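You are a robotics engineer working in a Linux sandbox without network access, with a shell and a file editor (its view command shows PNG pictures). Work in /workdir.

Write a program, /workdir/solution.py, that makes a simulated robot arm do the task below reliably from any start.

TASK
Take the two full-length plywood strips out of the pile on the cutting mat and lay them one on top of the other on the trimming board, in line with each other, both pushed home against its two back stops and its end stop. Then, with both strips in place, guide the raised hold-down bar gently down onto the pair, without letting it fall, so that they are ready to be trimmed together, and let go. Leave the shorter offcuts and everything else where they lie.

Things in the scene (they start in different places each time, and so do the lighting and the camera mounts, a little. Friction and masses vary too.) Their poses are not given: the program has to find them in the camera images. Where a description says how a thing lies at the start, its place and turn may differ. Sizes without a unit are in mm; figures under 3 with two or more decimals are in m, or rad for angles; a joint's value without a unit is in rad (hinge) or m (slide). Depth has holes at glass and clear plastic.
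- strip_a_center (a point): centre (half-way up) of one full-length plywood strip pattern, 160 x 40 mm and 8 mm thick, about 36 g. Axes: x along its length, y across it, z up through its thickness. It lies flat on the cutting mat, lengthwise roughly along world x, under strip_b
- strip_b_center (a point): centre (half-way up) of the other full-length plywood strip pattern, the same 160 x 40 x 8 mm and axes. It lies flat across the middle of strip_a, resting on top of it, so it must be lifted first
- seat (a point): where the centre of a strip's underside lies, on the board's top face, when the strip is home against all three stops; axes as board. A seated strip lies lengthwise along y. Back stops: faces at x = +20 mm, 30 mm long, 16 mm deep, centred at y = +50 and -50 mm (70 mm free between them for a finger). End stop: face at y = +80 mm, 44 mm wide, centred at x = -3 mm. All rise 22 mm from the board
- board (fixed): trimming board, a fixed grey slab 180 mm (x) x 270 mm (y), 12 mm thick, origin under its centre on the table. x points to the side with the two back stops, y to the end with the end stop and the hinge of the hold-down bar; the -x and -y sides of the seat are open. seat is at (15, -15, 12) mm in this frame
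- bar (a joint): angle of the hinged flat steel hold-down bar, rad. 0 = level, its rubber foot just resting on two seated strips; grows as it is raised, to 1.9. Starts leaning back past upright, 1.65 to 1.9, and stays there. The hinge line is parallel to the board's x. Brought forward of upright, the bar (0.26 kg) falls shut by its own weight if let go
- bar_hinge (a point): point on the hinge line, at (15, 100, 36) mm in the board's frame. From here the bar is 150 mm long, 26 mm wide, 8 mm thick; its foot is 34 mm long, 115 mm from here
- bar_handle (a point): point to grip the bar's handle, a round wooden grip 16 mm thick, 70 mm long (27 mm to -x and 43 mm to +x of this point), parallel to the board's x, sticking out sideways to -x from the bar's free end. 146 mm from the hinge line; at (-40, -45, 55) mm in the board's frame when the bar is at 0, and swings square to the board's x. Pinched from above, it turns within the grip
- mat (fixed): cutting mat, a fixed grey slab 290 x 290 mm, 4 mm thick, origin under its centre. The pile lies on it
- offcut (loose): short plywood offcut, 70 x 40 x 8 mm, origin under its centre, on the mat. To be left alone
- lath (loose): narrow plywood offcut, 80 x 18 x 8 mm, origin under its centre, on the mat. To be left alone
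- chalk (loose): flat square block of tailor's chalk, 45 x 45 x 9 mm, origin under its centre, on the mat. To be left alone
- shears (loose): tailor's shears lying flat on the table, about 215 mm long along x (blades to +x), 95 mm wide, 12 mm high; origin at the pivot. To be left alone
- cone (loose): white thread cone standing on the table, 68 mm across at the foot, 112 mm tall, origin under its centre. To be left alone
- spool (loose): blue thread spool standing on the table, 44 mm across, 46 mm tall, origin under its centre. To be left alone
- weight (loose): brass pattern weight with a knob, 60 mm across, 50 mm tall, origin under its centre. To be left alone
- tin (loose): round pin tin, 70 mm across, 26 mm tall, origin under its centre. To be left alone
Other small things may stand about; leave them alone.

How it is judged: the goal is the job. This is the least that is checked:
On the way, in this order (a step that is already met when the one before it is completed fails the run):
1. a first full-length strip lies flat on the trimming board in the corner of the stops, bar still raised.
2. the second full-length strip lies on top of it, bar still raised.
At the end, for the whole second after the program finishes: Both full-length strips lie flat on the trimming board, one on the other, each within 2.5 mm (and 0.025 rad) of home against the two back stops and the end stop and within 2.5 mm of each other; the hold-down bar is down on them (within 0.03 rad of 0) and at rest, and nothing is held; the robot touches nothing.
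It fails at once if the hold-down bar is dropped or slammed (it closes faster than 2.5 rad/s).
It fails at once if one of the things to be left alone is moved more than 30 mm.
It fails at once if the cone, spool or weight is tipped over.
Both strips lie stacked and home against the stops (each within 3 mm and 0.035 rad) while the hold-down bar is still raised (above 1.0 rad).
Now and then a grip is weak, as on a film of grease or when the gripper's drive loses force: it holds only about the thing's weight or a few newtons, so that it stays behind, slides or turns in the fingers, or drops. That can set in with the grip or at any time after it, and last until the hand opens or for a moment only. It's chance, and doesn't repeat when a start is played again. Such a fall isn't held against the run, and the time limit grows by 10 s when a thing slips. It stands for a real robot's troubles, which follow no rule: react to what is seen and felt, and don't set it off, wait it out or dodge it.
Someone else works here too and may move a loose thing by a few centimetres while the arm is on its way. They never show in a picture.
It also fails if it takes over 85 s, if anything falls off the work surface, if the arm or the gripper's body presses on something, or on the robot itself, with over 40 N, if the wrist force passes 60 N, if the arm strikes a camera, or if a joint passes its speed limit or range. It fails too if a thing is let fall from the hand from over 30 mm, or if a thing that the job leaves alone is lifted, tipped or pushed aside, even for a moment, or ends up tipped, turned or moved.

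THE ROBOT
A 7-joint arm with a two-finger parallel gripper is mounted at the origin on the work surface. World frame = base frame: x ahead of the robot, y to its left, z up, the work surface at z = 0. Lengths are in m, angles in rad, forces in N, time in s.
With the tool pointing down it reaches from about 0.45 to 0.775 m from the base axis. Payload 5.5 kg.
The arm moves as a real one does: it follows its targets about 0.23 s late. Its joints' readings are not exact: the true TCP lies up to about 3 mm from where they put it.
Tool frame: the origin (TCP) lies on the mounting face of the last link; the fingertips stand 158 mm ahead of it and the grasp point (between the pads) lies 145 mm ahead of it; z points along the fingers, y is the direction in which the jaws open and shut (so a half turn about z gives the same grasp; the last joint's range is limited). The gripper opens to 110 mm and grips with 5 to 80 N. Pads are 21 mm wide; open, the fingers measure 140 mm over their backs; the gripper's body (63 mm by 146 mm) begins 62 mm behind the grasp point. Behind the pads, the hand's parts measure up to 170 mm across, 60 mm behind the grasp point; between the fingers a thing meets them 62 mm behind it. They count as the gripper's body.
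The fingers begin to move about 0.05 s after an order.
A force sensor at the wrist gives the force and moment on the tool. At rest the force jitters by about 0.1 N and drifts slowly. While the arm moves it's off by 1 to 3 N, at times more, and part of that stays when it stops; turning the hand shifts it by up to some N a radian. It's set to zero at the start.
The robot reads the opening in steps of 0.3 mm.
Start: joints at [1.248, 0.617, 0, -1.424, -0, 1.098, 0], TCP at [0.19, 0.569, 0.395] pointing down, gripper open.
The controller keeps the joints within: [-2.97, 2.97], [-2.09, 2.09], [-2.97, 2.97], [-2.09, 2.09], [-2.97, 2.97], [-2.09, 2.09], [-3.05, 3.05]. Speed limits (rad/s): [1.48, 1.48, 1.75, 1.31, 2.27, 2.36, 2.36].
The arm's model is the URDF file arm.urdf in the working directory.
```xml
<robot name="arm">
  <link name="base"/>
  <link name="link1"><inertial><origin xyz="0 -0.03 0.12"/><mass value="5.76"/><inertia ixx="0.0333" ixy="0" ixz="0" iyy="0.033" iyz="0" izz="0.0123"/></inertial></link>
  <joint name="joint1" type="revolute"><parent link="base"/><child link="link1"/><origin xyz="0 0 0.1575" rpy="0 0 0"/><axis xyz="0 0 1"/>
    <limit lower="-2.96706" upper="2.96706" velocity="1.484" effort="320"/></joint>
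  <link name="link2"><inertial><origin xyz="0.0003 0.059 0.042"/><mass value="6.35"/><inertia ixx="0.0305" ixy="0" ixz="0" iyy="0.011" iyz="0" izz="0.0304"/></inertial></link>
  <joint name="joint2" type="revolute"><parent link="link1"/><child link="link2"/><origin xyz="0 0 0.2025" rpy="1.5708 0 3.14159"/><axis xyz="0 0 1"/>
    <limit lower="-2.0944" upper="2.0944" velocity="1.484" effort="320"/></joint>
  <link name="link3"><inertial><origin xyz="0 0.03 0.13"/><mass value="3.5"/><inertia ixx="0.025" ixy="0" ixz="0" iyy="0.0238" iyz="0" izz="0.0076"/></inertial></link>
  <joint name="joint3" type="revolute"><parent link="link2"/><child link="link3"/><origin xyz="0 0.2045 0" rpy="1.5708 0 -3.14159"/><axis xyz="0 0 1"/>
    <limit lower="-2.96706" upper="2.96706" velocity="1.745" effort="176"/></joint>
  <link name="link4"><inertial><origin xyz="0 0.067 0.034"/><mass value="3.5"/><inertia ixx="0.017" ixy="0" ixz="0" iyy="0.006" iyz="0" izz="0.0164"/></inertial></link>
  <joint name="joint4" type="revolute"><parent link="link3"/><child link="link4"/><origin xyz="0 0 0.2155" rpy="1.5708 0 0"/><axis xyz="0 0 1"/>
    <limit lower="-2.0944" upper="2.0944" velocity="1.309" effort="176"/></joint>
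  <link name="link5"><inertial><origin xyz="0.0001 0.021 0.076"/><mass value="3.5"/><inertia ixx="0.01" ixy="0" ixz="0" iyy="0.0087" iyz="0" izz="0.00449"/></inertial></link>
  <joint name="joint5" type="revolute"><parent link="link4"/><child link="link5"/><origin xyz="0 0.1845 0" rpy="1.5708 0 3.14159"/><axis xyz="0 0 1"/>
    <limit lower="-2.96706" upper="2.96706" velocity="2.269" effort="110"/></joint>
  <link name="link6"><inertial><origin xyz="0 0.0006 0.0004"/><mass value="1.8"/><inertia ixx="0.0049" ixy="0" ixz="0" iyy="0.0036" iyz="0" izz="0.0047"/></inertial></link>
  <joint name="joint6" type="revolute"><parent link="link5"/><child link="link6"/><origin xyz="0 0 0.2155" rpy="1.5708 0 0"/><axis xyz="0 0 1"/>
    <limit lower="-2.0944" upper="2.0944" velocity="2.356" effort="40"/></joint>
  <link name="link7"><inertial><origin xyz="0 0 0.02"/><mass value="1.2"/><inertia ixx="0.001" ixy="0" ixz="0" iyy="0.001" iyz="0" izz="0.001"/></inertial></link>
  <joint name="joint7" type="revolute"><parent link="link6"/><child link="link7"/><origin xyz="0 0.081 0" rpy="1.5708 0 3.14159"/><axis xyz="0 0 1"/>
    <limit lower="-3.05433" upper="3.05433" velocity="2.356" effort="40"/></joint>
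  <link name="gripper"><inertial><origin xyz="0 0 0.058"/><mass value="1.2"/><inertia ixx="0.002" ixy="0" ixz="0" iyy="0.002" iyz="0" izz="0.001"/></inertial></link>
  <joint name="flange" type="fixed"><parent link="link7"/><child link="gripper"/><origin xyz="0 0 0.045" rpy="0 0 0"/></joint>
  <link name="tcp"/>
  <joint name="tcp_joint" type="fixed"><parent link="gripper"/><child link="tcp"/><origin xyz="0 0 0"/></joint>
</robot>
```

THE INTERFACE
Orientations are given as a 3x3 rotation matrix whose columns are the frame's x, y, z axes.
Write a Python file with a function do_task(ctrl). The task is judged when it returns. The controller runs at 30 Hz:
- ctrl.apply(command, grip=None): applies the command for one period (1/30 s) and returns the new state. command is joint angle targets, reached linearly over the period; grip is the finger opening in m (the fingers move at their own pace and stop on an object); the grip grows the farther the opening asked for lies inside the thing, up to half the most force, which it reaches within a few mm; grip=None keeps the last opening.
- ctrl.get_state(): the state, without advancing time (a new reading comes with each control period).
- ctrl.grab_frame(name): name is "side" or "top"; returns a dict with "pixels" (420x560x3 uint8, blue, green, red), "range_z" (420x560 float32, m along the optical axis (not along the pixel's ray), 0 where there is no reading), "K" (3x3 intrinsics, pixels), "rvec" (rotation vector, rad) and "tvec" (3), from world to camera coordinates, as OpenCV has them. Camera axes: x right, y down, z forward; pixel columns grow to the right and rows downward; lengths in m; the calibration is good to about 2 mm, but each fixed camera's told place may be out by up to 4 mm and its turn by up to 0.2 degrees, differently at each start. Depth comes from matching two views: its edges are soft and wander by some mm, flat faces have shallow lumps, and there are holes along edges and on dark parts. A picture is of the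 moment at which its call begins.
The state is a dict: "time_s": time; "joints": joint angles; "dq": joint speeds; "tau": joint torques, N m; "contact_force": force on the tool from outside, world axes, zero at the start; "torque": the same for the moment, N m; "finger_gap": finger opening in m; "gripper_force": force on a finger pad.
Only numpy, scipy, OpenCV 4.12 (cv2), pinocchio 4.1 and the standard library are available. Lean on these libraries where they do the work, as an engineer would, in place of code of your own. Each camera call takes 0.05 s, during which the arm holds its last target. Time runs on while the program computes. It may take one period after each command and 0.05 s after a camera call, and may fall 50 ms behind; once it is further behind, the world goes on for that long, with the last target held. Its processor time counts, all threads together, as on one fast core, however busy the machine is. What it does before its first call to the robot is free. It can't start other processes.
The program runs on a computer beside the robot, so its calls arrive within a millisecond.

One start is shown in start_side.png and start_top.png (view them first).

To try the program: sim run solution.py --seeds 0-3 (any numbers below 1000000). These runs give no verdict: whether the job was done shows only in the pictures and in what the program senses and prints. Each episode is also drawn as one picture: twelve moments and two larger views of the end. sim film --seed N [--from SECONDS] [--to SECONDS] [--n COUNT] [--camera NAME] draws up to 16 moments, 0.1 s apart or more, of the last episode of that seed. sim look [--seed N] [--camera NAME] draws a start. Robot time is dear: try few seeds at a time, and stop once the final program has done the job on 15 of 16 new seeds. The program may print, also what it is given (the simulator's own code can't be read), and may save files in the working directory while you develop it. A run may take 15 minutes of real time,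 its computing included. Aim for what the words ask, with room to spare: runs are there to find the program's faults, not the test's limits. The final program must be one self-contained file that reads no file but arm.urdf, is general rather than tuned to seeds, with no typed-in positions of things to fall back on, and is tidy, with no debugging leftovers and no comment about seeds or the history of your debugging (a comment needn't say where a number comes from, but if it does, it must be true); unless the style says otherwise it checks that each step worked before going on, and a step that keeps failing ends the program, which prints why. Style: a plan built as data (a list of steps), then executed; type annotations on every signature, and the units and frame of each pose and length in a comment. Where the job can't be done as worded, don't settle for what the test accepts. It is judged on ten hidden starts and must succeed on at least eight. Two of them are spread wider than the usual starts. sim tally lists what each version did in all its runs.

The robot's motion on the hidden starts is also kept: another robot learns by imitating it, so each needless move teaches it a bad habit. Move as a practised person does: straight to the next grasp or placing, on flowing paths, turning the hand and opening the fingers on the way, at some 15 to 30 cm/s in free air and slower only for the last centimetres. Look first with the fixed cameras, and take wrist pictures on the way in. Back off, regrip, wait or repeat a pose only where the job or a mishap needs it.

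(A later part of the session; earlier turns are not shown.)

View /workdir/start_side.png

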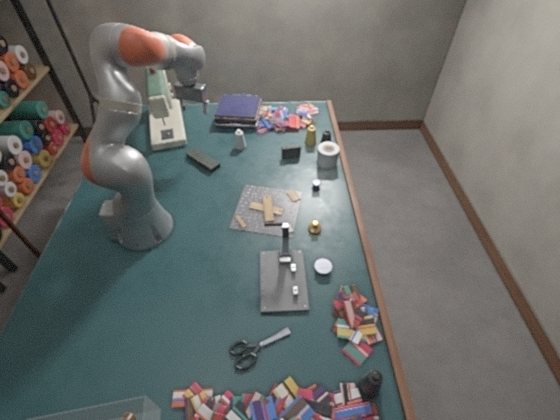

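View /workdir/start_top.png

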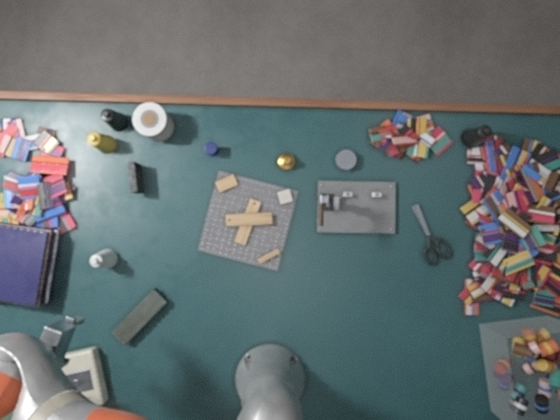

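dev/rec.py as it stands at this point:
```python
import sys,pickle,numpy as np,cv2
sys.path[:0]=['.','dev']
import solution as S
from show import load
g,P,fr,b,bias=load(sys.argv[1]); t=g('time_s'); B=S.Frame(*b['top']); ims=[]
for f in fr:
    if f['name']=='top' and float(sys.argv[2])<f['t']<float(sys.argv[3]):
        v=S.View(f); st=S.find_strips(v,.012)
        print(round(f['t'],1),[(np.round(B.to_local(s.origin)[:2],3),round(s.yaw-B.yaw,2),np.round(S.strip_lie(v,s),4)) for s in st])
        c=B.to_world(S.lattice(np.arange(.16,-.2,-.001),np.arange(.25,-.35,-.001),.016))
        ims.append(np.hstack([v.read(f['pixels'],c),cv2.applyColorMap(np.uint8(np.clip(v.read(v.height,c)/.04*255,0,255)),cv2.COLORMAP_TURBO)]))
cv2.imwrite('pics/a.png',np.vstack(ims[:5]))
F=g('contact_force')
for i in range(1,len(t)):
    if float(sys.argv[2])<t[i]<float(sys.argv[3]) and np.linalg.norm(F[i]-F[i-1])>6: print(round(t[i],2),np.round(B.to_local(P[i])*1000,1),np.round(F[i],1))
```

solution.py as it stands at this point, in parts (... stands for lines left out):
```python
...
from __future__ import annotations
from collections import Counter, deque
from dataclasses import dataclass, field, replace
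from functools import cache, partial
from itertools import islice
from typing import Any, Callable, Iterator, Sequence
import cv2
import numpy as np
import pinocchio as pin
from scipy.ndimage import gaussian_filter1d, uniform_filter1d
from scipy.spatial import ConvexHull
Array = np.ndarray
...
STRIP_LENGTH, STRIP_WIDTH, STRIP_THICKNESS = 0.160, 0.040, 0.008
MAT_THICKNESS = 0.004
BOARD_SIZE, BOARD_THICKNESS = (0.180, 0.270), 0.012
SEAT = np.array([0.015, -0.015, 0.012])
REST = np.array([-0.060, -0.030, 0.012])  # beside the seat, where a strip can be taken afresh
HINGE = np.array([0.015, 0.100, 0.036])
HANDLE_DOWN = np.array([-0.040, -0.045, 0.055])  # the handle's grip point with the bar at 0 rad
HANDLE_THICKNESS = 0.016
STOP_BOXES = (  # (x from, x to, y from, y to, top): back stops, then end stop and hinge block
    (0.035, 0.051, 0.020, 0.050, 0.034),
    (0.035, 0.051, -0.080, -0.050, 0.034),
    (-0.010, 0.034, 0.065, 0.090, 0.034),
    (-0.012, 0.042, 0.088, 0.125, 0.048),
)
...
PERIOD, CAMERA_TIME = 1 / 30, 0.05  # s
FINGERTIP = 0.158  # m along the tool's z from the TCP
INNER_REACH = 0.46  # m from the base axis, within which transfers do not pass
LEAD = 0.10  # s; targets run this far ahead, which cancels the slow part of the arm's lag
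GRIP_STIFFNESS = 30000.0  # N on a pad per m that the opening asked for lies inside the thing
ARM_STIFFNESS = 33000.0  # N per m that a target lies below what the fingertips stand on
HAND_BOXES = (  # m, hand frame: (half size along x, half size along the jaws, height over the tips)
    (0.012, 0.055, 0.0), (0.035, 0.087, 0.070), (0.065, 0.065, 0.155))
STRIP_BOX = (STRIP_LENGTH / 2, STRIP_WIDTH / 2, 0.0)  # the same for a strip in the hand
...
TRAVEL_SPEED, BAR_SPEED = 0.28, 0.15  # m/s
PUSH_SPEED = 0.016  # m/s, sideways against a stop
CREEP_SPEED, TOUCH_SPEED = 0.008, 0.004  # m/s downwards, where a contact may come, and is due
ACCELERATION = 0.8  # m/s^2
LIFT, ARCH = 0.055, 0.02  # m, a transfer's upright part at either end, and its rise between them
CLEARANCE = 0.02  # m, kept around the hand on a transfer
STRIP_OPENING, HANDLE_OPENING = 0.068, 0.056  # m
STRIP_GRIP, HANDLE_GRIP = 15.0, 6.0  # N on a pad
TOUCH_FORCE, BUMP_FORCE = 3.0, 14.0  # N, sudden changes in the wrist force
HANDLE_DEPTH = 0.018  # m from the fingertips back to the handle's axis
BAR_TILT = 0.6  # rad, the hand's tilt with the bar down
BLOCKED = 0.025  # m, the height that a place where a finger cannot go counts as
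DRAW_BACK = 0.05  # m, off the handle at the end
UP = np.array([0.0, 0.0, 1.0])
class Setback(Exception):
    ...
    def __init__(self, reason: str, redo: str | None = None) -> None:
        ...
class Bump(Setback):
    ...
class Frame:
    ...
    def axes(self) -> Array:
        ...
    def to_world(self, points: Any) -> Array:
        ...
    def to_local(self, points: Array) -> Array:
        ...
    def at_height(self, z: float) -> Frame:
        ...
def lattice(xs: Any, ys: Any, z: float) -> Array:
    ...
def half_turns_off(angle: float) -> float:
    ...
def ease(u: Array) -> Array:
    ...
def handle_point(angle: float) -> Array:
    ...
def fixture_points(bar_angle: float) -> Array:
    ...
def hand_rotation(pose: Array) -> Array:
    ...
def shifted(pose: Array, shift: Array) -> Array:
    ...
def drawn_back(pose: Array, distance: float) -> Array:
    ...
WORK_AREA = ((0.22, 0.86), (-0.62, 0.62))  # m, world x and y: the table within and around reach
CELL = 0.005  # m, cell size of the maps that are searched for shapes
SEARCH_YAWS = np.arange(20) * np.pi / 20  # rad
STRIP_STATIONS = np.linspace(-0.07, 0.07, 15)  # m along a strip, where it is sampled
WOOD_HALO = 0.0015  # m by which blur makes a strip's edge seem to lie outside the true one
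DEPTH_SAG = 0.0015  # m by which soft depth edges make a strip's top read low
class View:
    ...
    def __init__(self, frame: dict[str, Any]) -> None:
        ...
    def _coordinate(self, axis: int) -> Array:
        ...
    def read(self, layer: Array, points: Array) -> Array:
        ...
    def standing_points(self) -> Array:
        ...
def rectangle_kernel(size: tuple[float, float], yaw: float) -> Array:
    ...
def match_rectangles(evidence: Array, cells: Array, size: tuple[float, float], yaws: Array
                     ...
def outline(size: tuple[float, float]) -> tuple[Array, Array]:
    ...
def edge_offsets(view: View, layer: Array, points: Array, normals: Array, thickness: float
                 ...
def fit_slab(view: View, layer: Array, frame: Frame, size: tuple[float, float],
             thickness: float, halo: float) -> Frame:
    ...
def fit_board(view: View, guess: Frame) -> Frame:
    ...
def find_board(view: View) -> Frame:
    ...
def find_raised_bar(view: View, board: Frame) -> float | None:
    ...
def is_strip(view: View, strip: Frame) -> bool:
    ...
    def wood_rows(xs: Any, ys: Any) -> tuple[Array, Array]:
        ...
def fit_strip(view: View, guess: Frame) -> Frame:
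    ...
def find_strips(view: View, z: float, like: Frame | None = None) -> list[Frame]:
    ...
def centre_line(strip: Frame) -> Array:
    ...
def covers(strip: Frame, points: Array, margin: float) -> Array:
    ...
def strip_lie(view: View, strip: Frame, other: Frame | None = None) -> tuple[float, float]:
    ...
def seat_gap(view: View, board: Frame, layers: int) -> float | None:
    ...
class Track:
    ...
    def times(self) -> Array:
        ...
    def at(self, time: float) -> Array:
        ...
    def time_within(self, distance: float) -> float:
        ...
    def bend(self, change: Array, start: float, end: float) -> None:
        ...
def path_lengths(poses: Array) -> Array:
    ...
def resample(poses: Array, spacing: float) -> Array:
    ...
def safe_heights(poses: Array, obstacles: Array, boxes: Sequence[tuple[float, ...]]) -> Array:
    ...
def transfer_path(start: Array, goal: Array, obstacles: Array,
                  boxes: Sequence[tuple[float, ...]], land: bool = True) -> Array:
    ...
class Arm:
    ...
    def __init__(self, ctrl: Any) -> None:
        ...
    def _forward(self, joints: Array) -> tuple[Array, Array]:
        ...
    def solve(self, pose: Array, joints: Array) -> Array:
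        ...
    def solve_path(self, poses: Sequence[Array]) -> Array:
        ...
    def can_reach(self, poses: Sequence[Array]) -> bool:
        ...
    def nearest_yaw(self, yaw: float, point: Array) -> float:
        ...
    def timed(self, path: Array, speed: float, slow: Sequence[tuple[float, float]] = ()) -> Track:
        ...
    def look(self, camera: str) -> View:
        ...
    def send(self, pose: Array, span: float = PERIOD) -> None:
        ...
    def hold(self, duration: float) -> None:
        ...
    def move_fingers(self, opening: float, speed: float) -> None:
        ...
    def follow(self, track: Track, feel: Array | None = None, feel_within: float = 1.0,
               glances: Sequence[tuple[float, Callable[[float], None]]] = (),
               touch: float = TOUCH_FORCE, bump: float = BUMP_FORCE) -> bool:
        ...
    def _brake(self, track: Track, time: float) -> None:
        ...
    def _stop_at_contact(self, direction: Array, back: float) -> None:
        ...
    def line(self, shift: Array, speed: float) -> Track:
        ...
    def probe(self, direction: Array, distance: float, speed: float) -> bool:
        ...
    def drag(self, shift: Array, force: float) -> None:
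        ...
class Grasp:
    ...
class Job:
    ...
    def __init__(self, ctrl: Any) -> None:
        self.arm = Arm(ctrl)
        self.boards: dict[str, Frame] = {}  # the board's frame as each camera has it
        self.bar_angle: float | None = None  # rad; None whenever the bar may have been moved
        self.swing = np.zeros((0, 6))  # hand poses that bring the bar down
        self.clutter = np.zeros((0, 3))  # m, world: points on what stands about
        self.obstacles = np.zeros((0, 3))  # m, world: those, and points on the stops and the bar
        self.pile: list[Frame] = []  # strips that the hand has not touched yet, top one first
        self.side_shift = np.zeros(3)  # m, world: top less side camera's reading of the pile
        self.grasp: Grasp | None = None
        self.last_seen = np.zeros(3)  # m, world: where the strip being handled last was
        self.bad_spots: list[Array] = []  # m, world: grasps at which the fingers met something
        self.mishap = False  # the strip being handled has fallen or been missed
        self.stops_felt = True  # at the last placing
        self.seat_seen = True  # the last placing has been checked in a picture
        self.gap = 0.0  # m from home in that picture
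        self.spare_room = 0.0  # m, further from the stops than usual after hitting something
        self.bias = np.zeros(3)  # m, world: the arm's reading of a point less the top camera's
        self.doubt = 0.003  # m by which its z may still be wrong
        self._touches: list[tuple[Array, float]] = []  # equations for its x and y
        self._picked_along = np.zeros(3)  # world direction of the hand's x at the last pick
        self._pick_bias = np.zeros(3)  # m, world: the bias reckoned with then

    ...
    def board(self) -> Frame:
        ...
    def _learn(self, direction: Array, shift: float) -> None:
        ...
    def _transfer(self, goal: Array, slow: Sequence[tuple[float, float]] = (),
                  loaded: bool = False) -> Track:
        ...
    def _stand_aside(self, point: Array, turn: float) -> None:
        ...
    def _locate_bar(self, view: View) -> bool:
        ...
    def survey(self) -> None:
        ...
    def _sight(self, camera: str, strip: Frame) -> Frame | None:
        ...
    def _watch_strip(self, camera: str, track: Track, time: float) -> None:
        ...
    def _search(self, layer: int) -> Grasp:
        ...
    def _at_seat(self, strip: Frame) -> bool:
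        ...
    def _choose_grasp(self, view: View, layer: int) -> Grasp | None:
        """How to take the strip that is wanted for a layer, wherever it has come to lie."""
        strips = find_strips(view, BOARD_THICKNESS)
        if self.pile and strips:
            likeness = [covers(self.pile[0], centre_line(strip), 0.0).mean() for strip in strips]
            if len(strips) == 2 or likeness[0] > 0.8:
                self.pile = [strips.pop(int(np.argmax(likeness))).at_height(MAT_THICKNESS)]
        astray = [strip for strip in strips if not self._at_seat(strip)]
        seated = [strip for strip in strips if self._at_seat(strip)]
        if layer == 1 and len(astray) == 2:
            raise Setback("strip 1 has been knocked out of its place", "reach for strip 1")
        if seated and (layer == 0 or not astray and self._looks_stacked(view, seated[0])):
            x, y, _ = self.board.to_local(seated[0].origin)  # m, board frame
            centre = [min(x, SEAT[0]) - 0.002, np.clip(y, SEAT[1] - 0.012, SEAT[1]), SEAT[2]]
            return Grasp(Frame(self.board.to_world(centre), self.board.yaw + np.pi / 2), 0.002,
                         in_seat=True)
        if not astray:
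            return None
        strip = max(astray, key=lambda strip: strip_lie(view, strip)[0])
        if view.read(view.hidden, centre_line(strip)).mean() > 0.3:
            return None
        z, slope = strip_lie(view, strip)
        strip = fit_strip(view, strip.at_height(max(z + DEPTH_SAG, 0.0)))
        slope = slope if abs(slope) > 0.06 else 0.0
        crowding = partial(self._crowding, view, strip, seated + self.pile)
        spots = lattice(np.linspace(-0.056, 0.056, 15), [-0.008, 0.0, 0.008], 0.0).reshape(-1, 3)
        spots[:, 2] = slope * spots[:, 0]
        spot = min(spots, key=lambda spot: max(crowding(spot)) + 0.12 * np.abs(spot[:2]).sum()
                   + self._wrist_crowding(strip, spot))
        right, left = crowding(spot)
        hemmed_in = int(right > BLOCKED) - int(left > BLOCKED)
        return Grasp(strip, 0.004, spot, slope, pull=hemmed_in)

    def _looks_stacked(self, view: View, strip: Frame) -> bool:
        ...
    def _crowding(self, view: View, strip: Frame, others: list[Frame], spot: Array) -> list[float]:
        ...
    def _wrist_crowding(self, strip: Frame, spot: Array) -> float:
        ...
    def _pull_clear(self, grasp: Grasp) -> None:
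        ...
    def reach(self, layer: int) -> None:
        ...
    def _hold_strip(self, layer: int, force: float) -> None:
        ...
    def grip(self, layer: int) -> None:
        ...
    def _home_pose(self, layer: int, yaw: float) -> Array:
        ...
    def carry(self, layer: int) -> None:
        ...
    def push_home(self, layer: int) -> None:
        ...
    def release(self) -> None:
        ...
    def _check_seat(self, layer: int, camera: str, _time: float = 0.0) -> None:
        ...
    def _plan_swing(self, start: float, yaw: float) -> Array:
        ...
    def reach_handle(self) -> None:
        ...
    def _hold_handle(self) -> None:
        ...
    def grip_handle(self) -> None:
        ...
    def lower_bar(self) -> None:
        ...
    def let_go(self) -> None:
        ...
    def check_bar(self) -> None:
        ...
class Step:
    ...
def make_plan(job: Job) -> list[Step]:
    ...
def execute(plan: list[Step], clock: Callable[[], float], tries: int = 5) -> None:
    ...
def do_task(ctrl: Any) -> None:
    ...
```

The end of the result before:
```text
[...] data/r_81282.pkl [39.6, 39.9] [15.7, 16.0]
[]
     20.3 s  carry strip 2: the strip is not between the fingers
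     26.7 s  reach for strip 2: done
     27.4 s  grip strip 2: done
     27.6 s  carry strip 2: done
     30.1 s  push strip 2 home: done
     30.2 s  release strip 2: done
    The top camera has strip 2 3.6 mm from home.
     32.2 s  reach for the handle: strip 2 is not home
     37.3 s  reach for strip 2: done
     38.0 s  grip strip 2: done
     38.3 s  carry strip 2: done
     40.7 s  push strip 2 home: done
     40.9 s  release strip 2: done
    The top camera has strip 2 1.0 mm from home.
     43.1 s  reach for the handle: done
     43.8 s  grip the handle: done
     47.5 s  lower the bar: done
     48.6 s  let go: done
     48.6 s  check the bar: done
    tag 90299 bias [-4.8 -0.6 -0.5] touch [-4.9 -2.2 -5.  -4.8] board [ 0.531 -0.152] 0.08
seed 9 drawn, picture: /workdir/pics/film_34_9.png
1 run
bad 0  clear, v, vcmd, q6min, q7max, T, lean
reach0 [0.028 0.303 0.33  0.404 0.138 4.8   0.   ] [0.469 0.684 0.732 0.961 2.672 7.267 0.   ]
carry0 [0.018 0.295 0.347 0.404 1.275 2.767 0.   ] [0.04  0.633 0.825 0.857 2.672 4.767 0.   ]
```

```bash
cd /workdir; python3 - <<'E'
s=open('solution.py').read()
a='''            x, y, _ = self.board.to_local(seated[0].origin)'''
assert s.count(a)==1
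s=s.replace(a,'''            gap = seat_gap(view, self.board, layer + 1)
            self.gap = self.gap if gap is None else max(gap, 0.0)
'''+a).replace("  # m from home in that picture","  # m from home, when last seen")
open('solution.py','w').write(s)
E
sim run solution.py --seeds 100-107 > out1.txt; grep -v ': done\|printed\|drawn' out1.txt; grep -c 'check the bar: done' out1.txt; grep drawn out1.txt | head -1
```

```text
seed 100: ran (32.88 s, 0.1 s of it while the program computed)
  peaks (forces smoothed over 0.04 s; joint_speed as a share of its limit): {'wrist_N': 19.97, 'joint_speed': 0.71}
    The top camera has strip 1 0.3 mm from home.
    The top camera has strip 2 0.4 mm from home.
seed 101: ran (33.76 s, 0.09 s of it while the program computed)
  peaks (forces smoothed over 0.04 s; joint_speed as a share of its limit): {'wrist_N': 14.83, 'joint_speed': 0.71}
    The top camera has strip 1 0.0 mm from home.
    The side camera has strip 2 0.0 mm from home.
seed 102: ran (31.39 s, 0.09 s of it while the program computed)
  peaks (forces smoothed over 0.04 s; joint_speed as a share of its limit): {'wrist_N': 21.95, 'joint_speed': 0.71}
    The top camera has strip 1 0.1 mm from home.
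    The top camera has strip 2 0.2 mm from home.
seed 103: ran (33.06 s, 0.14 s of it while the program computed)
  peaks (forces smoothed over 0.04 s; joint_speed as a share of its limit): {'wrist_N': 13.86, 'joint_speed': 0.7}
    The top camera has strip 1 1.1 mm from home.
    The top camera has strip 2 0.6 mm from home.
seed 104: ran (31.94 s, 0.11 s of it while the program computed)
  peaks (forces smoothed over 0.04 s; joint_speed as a share of its limit): {'wrist_N': 15.84, 'joint_speed': 0.71}
    The top camera has strip 1 0.7 mm from home.
    The top camera has strip 2 0.1 mm from home.
seed 105: ran (31.36 s, 0.09 s of it while the program computed)
  peaks (forces smoothed over 0.04 s; joint_speed as a share of its limit): {'wrist_N': 14.97, 'joint_speed': 0.7}
    The top camera has strip 1 0.2 mm from home.
    The top camera has strip 2 0.2 mm from home.
seed 106: ran (32.77 s, 0.1 s of it while the program computed)
  peaks (forces smoothed over 0.04 s; joint_speed as a share of its limit): {'wrist_N': 15.8, 'joint_speed': 0.71}
    The top camera has strip 1 0.9 mm from home.
    The side camera has strip 2 1.5 mm from home.
seed 107: ran (31.96 s, 0.12 s of it while the program computed)
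  peaks (forces smoothed over 0.04 s; joint_speed as a share of its limit): {'wrist_N': 22.18, 'joint_speed': 0.7}
    The top camera has strip 1 0.6 mm from home.
    The top camera has strip 2 0.5 mm from home.
8 run
8
seed 100 drawn, picture: /workdir/pics/film_42_100.png
```

```bash
cd /workdir; sim run solution.py --seeds 108-115 > out2.txt; grep -v ': done\|printed\|drawn' out2.txt; grep -c 'check the bar: done' out2.txt; sim tally | tail -5
python3 - <<'E'
import cv2,glob,numpy as np
ims=[]
for s in range(100,116):
    im=cv2.imread(sorted(glob.glob(f'pics/film_*_{s}.png'))[-1])[675:,:600][130:310,130:450]
    im=cv2.resize(im,None,fx=1.5,fy=1.5,interpolation=cv2.INTER_CUBIC); cv2.putText(im,str(s),(5,20),0,.7,(0,255,255),2); ims.append(im)
cv2.imwrite('pics/a.png',np.vstack([np.hstack(ims[i:i+4]) for i in range(0,16,4)]))
E
```

View /workdir/pics/a.png

```text
seed 108: ran (34.13 s, 0.11 s of it while the program computed)
  peaks (forces smoothed over 0.04 s; joint_speed as a share of its limit): {'wrist_N': 19.06, 'joint_speed': 0.7}
    The top camera has strip 1 0.2 mm from home.
    The top camera has strip 2 0.1 mm from home.
seed 109: ran (33.88 s, 0.12 s of it while the program computed)
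  peaks (forces smoothed over 0.04 s; joint_speed as a share of its limit): {'wrist_N': 21.15, 'joint_speed': 0.71}
    The top camera has strip 1 0.1 mm from home.
    The side camera has strip 2 0.5 mm from home.
seed 110: ran (33.36 s, 0.11 s of it while the program computed)
  peaks (forces smoothed over 0.04 s; joint_speed as a share of its limit): {'wrist_N': 18.82, 'joint_speed': 0.72}
    The top camera has strip 1 0.4 mm from home.
    The top camera has strip 2 0.2 mm from home.
seed 111: ran (33.76 s, 0.11 s of it while the program computed)
  peaks (forces smoothed over 0.04 s; joint_speed as a share of its limit): {'wrist_N': 19.72, 'joint_speed': 0.7}
    The top camera has strip 1 0.3 mm from home.
    The top camera has strip 2 0.5 mm from home.
seed 112: ran (33.11 s, 0.09 s of it while the program computed)
  peaks (forces smoothed over 0.04 s; joint_speed as a share of its limit): {'wrist_N': 20.11, 'joint_speed': 0.71}
    The top camera has strip 1 0.0 mm from home.
    The top camera has strip 2 0.3 mm from home.
seed 113: ran (31.4 s, 0.12 s of it while the program computed)
  peaks (forces smoothed over 0.04 s; joint_speed as a share of its limit): {'wrist_N': 26.72, 'joint_speed': 0.7}
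    The top camera has strip 1 0.0 mm from home.
    The top camera has strip 2 0.0 mm from home.
seed 114: ran (50.36 s, 0.12 s of it while the program computed)
  peaks (forces smoothed over 0.04 s; joint_speed as a share of its limit): {'wrist_N': 46.54, 'joint_speed': 0.72}
    The strip now lies 30 mm from where it was.
      2.7 s  reach for strip 1: the strip was moved
    The strip now lies 16 mm from where it was.
      3.1 s  reach for strip 1: the strip was moved
    The strip now lies 41 mm from where it was.
      3.3 s  reach for strip 1: the strip was moved
      5.5 s  reach for strip 1: a finger came down on top of something
     15.7 s  carry strip 1: the strip was held off its centre and is taken afresh
    The top camera has strip 1 0.2 mm from home.
    The top camera has strip 2 0.9 mm from home.
seed 115: ran (33.52 s, 0.11 s of it while the program computed)
  peaks (forces smoothed over 0.04 s; joint_speed as a share of its limit): {'wrist_N': 15.82, 'joint_speed': 0.7}
    The top camera has strip 1 0.0 mm from home.
    The top camera has strip 2 0.6 mm from home.
8 run
8
version 12, dev/logged.py: 1 runs, on seeds 5; peak wrist force 22 N, highest fall 90 mm, largest shift of a thing to be left alone 0 mm
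version 13, dev/logged.py: 1 runs, on seeds 7; peak wrist force 24 N, highest fall 4 mm, largest shift of a thing to be left alone 0 mm
version 14, dev/logged.py: 1 runs, on seeds 8; peak wrist force 19 N, highest fall 0 mm, largest shift of a thing to be left alone 0 mm
version 15, dev/logged.py: 1 runs, on seeds 9; peak wrist force 19 N, highest fall 12 mm, largest shift of a thing to be left alone 0 mm
version 16, solution.py as it stands: 16 runs, on seeds 100-115; peak wrist force 46 N, highest fall 0 mm, largest shift of a thing to be left alone 0 mm
```

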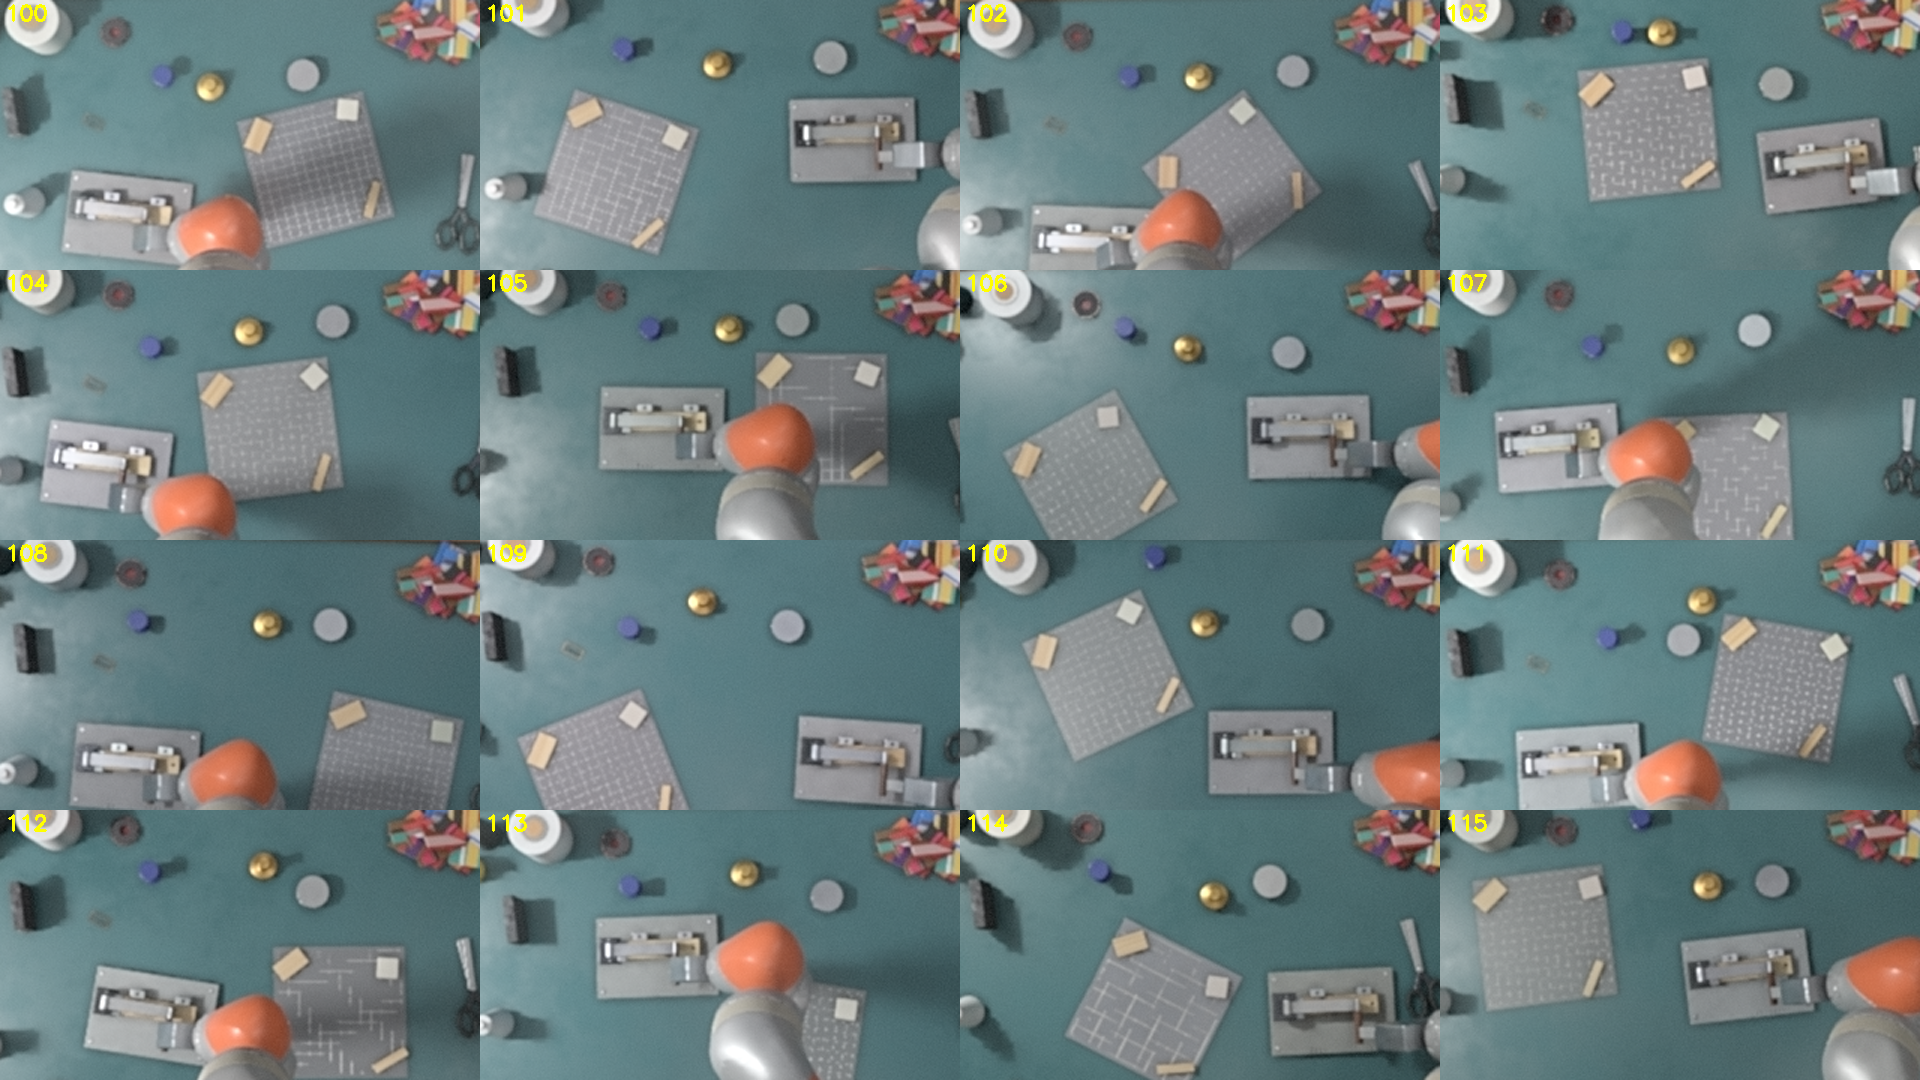

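```bash
cd /workdir; sim film --seed 114 --from 0 --to 5.5 --n 12 --camera side; cat > dev/short.py <<'E'
def do_task(ctrl):
    c=_Log(ctrl); job=Job(c); job.survey()
    print(job.pile,job.side_shift)
    for i in range(3):
        try: job.reach(0); break
        except Setback as e: print(e, job.pile[0])
        if job.arm.state['time_s']>3.2: break
    _pk.dump((c.log,c.fr,{k:(b.origin,b.yaw) for k,b in job.boards.items()},job.bias),open(f'data/x114.pkl','wb'))
E
cat solution.py dev/tail.py dev/short.py > dev/logged.py; sim run dev/logged.py --seeds 114
python3 - <<'E'
import sys,pickle,numpy as np,cv2
sys.path[:0]=['.']
import solution as S
log,fr,b,bias=pickle.load(open('data/x114.pkl','rb'))
c=S.find_strips(S.View(fr[0]),.008)[0].origin
cells=S.lattice(c[0]-np.arange(-.14,.14,.0012),c[1]-np.arange(-.14,.14,.0012),.016); ims=[]
for f in fr:
    v=S.View(f); print(f['name'],f['t'])
    ims.append(np.vstack([v.read(f['pixels'],cells),np.uint8(np.dstack([v.read(v.hidden,cells),v.read(v.wood,cells),v.read(v.wood,cells)])*255)]))
cv2.imwrite('pics/a.png',np.hstack(ims[:8]))
E
```

View /workdir/pics/a.png

```text
picture: /workdir/pics/part_2_114.png
seed 114: ran (6.62 s, 0.14 s of it while the program computed)
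  peaks (forces smoothed over 0.04 s; joint_speed as a share of its limit): {'wrist_N': 22.54, 'joint_speed': 0.41}
  printed:
    [Frame(origin=array([0.46140097, 0.10698567, 0.012     ]), yaw=np.float64(1.311409418601378)), Frame(origin=array([0.46010454, 0.10558877, 0.004     ]), yaw=np.float64(2.7215804135741246))] [-0.0027835  -0.00998678  0.        ]
seed 114 drawn, picture: /workdir/pics/film_51_114.png
1 run
top 0
side 0
top 1.675
side 2.1917
side 2.4083
```

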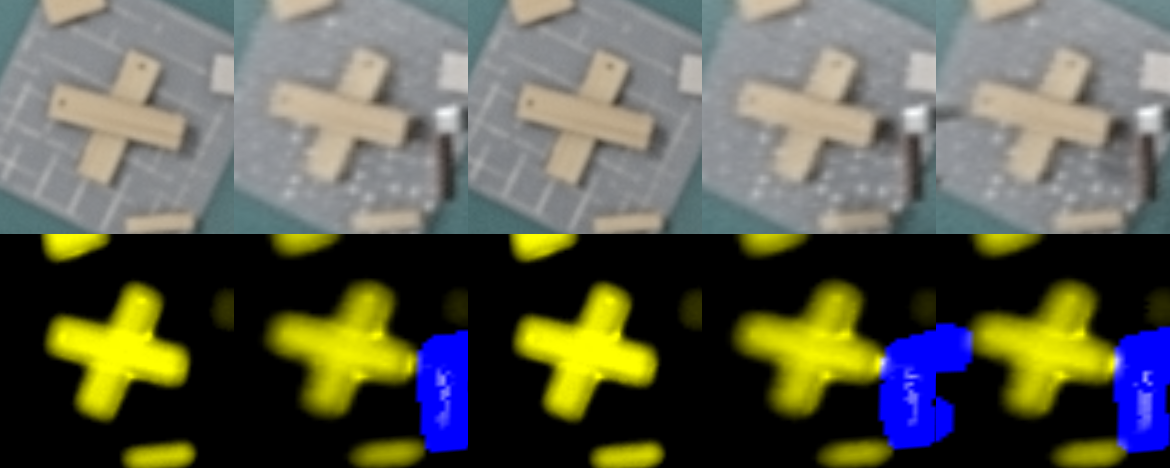

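View /workdir/pics/part_2_114.png

```bash
cd /workdir; cat > dev/track.py <<'E'
import sys,pickle,glob,numpy as np,cv2
sys.path[:0]=['.']
import solution as S
np.set_printoptions(precision=1,suppress=True)
for fn in ['data/x114.pkl']+sorted(glob.glob('data/r_*.pkl')):
    log,fr,b,bias=pickle.load(open(fn,'rb')); it=iter(fr)
    class C:
        get_state=lambda s:log[0]
        grab_frame=lambda s,n:next(it)
    j=S.Job(C()); j.survey(); out=[]
    for f in fr[2:5]:
        it=iter([f]); r=j._sight(f['name'],j.pile[0])
        out.append(None if r is None else np.r_[(r.origin-j.pile[0].origin)[:2],r.yaw-j.pile[0].yaw]*1000)
    print(fn,out)
E
python3 dev/track.py
```

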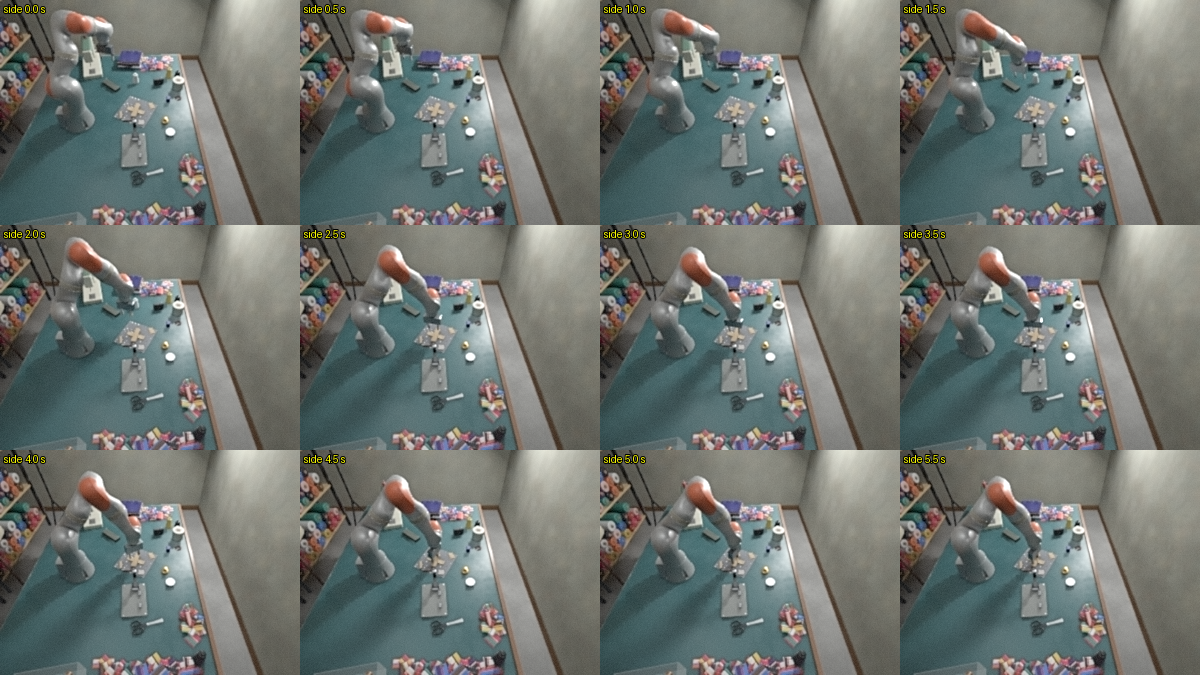

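```text
data/x114.pkl [array([0. , 0.1, 0.7]), array([ 0.2,  0.8, -1. ]), None]
data/r_19649.pkl [array([-0.1,  0. , -0.6]), array([ 0.2, -0.2,  9.9]), array([-0.4,  0.9, 10.6])]
data/r_25835.pkl [array([ 0.1,  0.1, -3.5]), array([-0. , -0.2, -9.5]), array([ 0.6,  1.5, -3.5])]
data/r_73915.pkl [array([-0. ,  0. , -0.2]), array([ 0.2, -1. ,  8.5]), array([ 0.2, -0.8, 12.8])]
data/r_76743.pkl [array([-0.1,  0. , -0.3]), array([-0.4, -2.4,  0.6]), array([-0.5, -2.8,  1.1])]
data/r_79200.pkl [array([ 0. ,  0.1, -0.9]), array([ 0. , -1.1,  3.3]), array([-0.1, -2. ,  5.6])]
data/r_81282.pkl [array([ 0. ,  0. , -0.2]), array([-0.1, -0.1,  2.9]), array([-0.1, -0.2,  2.5])]
data/r_88979.pkl [array([ 0. , -0.1, -0.3]), array([-0.3, -2.4,  0.4]), array([-0.5, -2.4, -4.1])]
data/r_90299.pkl [array([-0. , -0.1,  0.2]), array([ 0. , -0.8,  6.9]), array([ 0.1, -0.3,  9.7])]
data/r_97232.pkl [array([-0. ,  0.6,  0.3]), array([ 0. , -0. ,  5.5]), array([0.1, 0.5, 9.3])]
```

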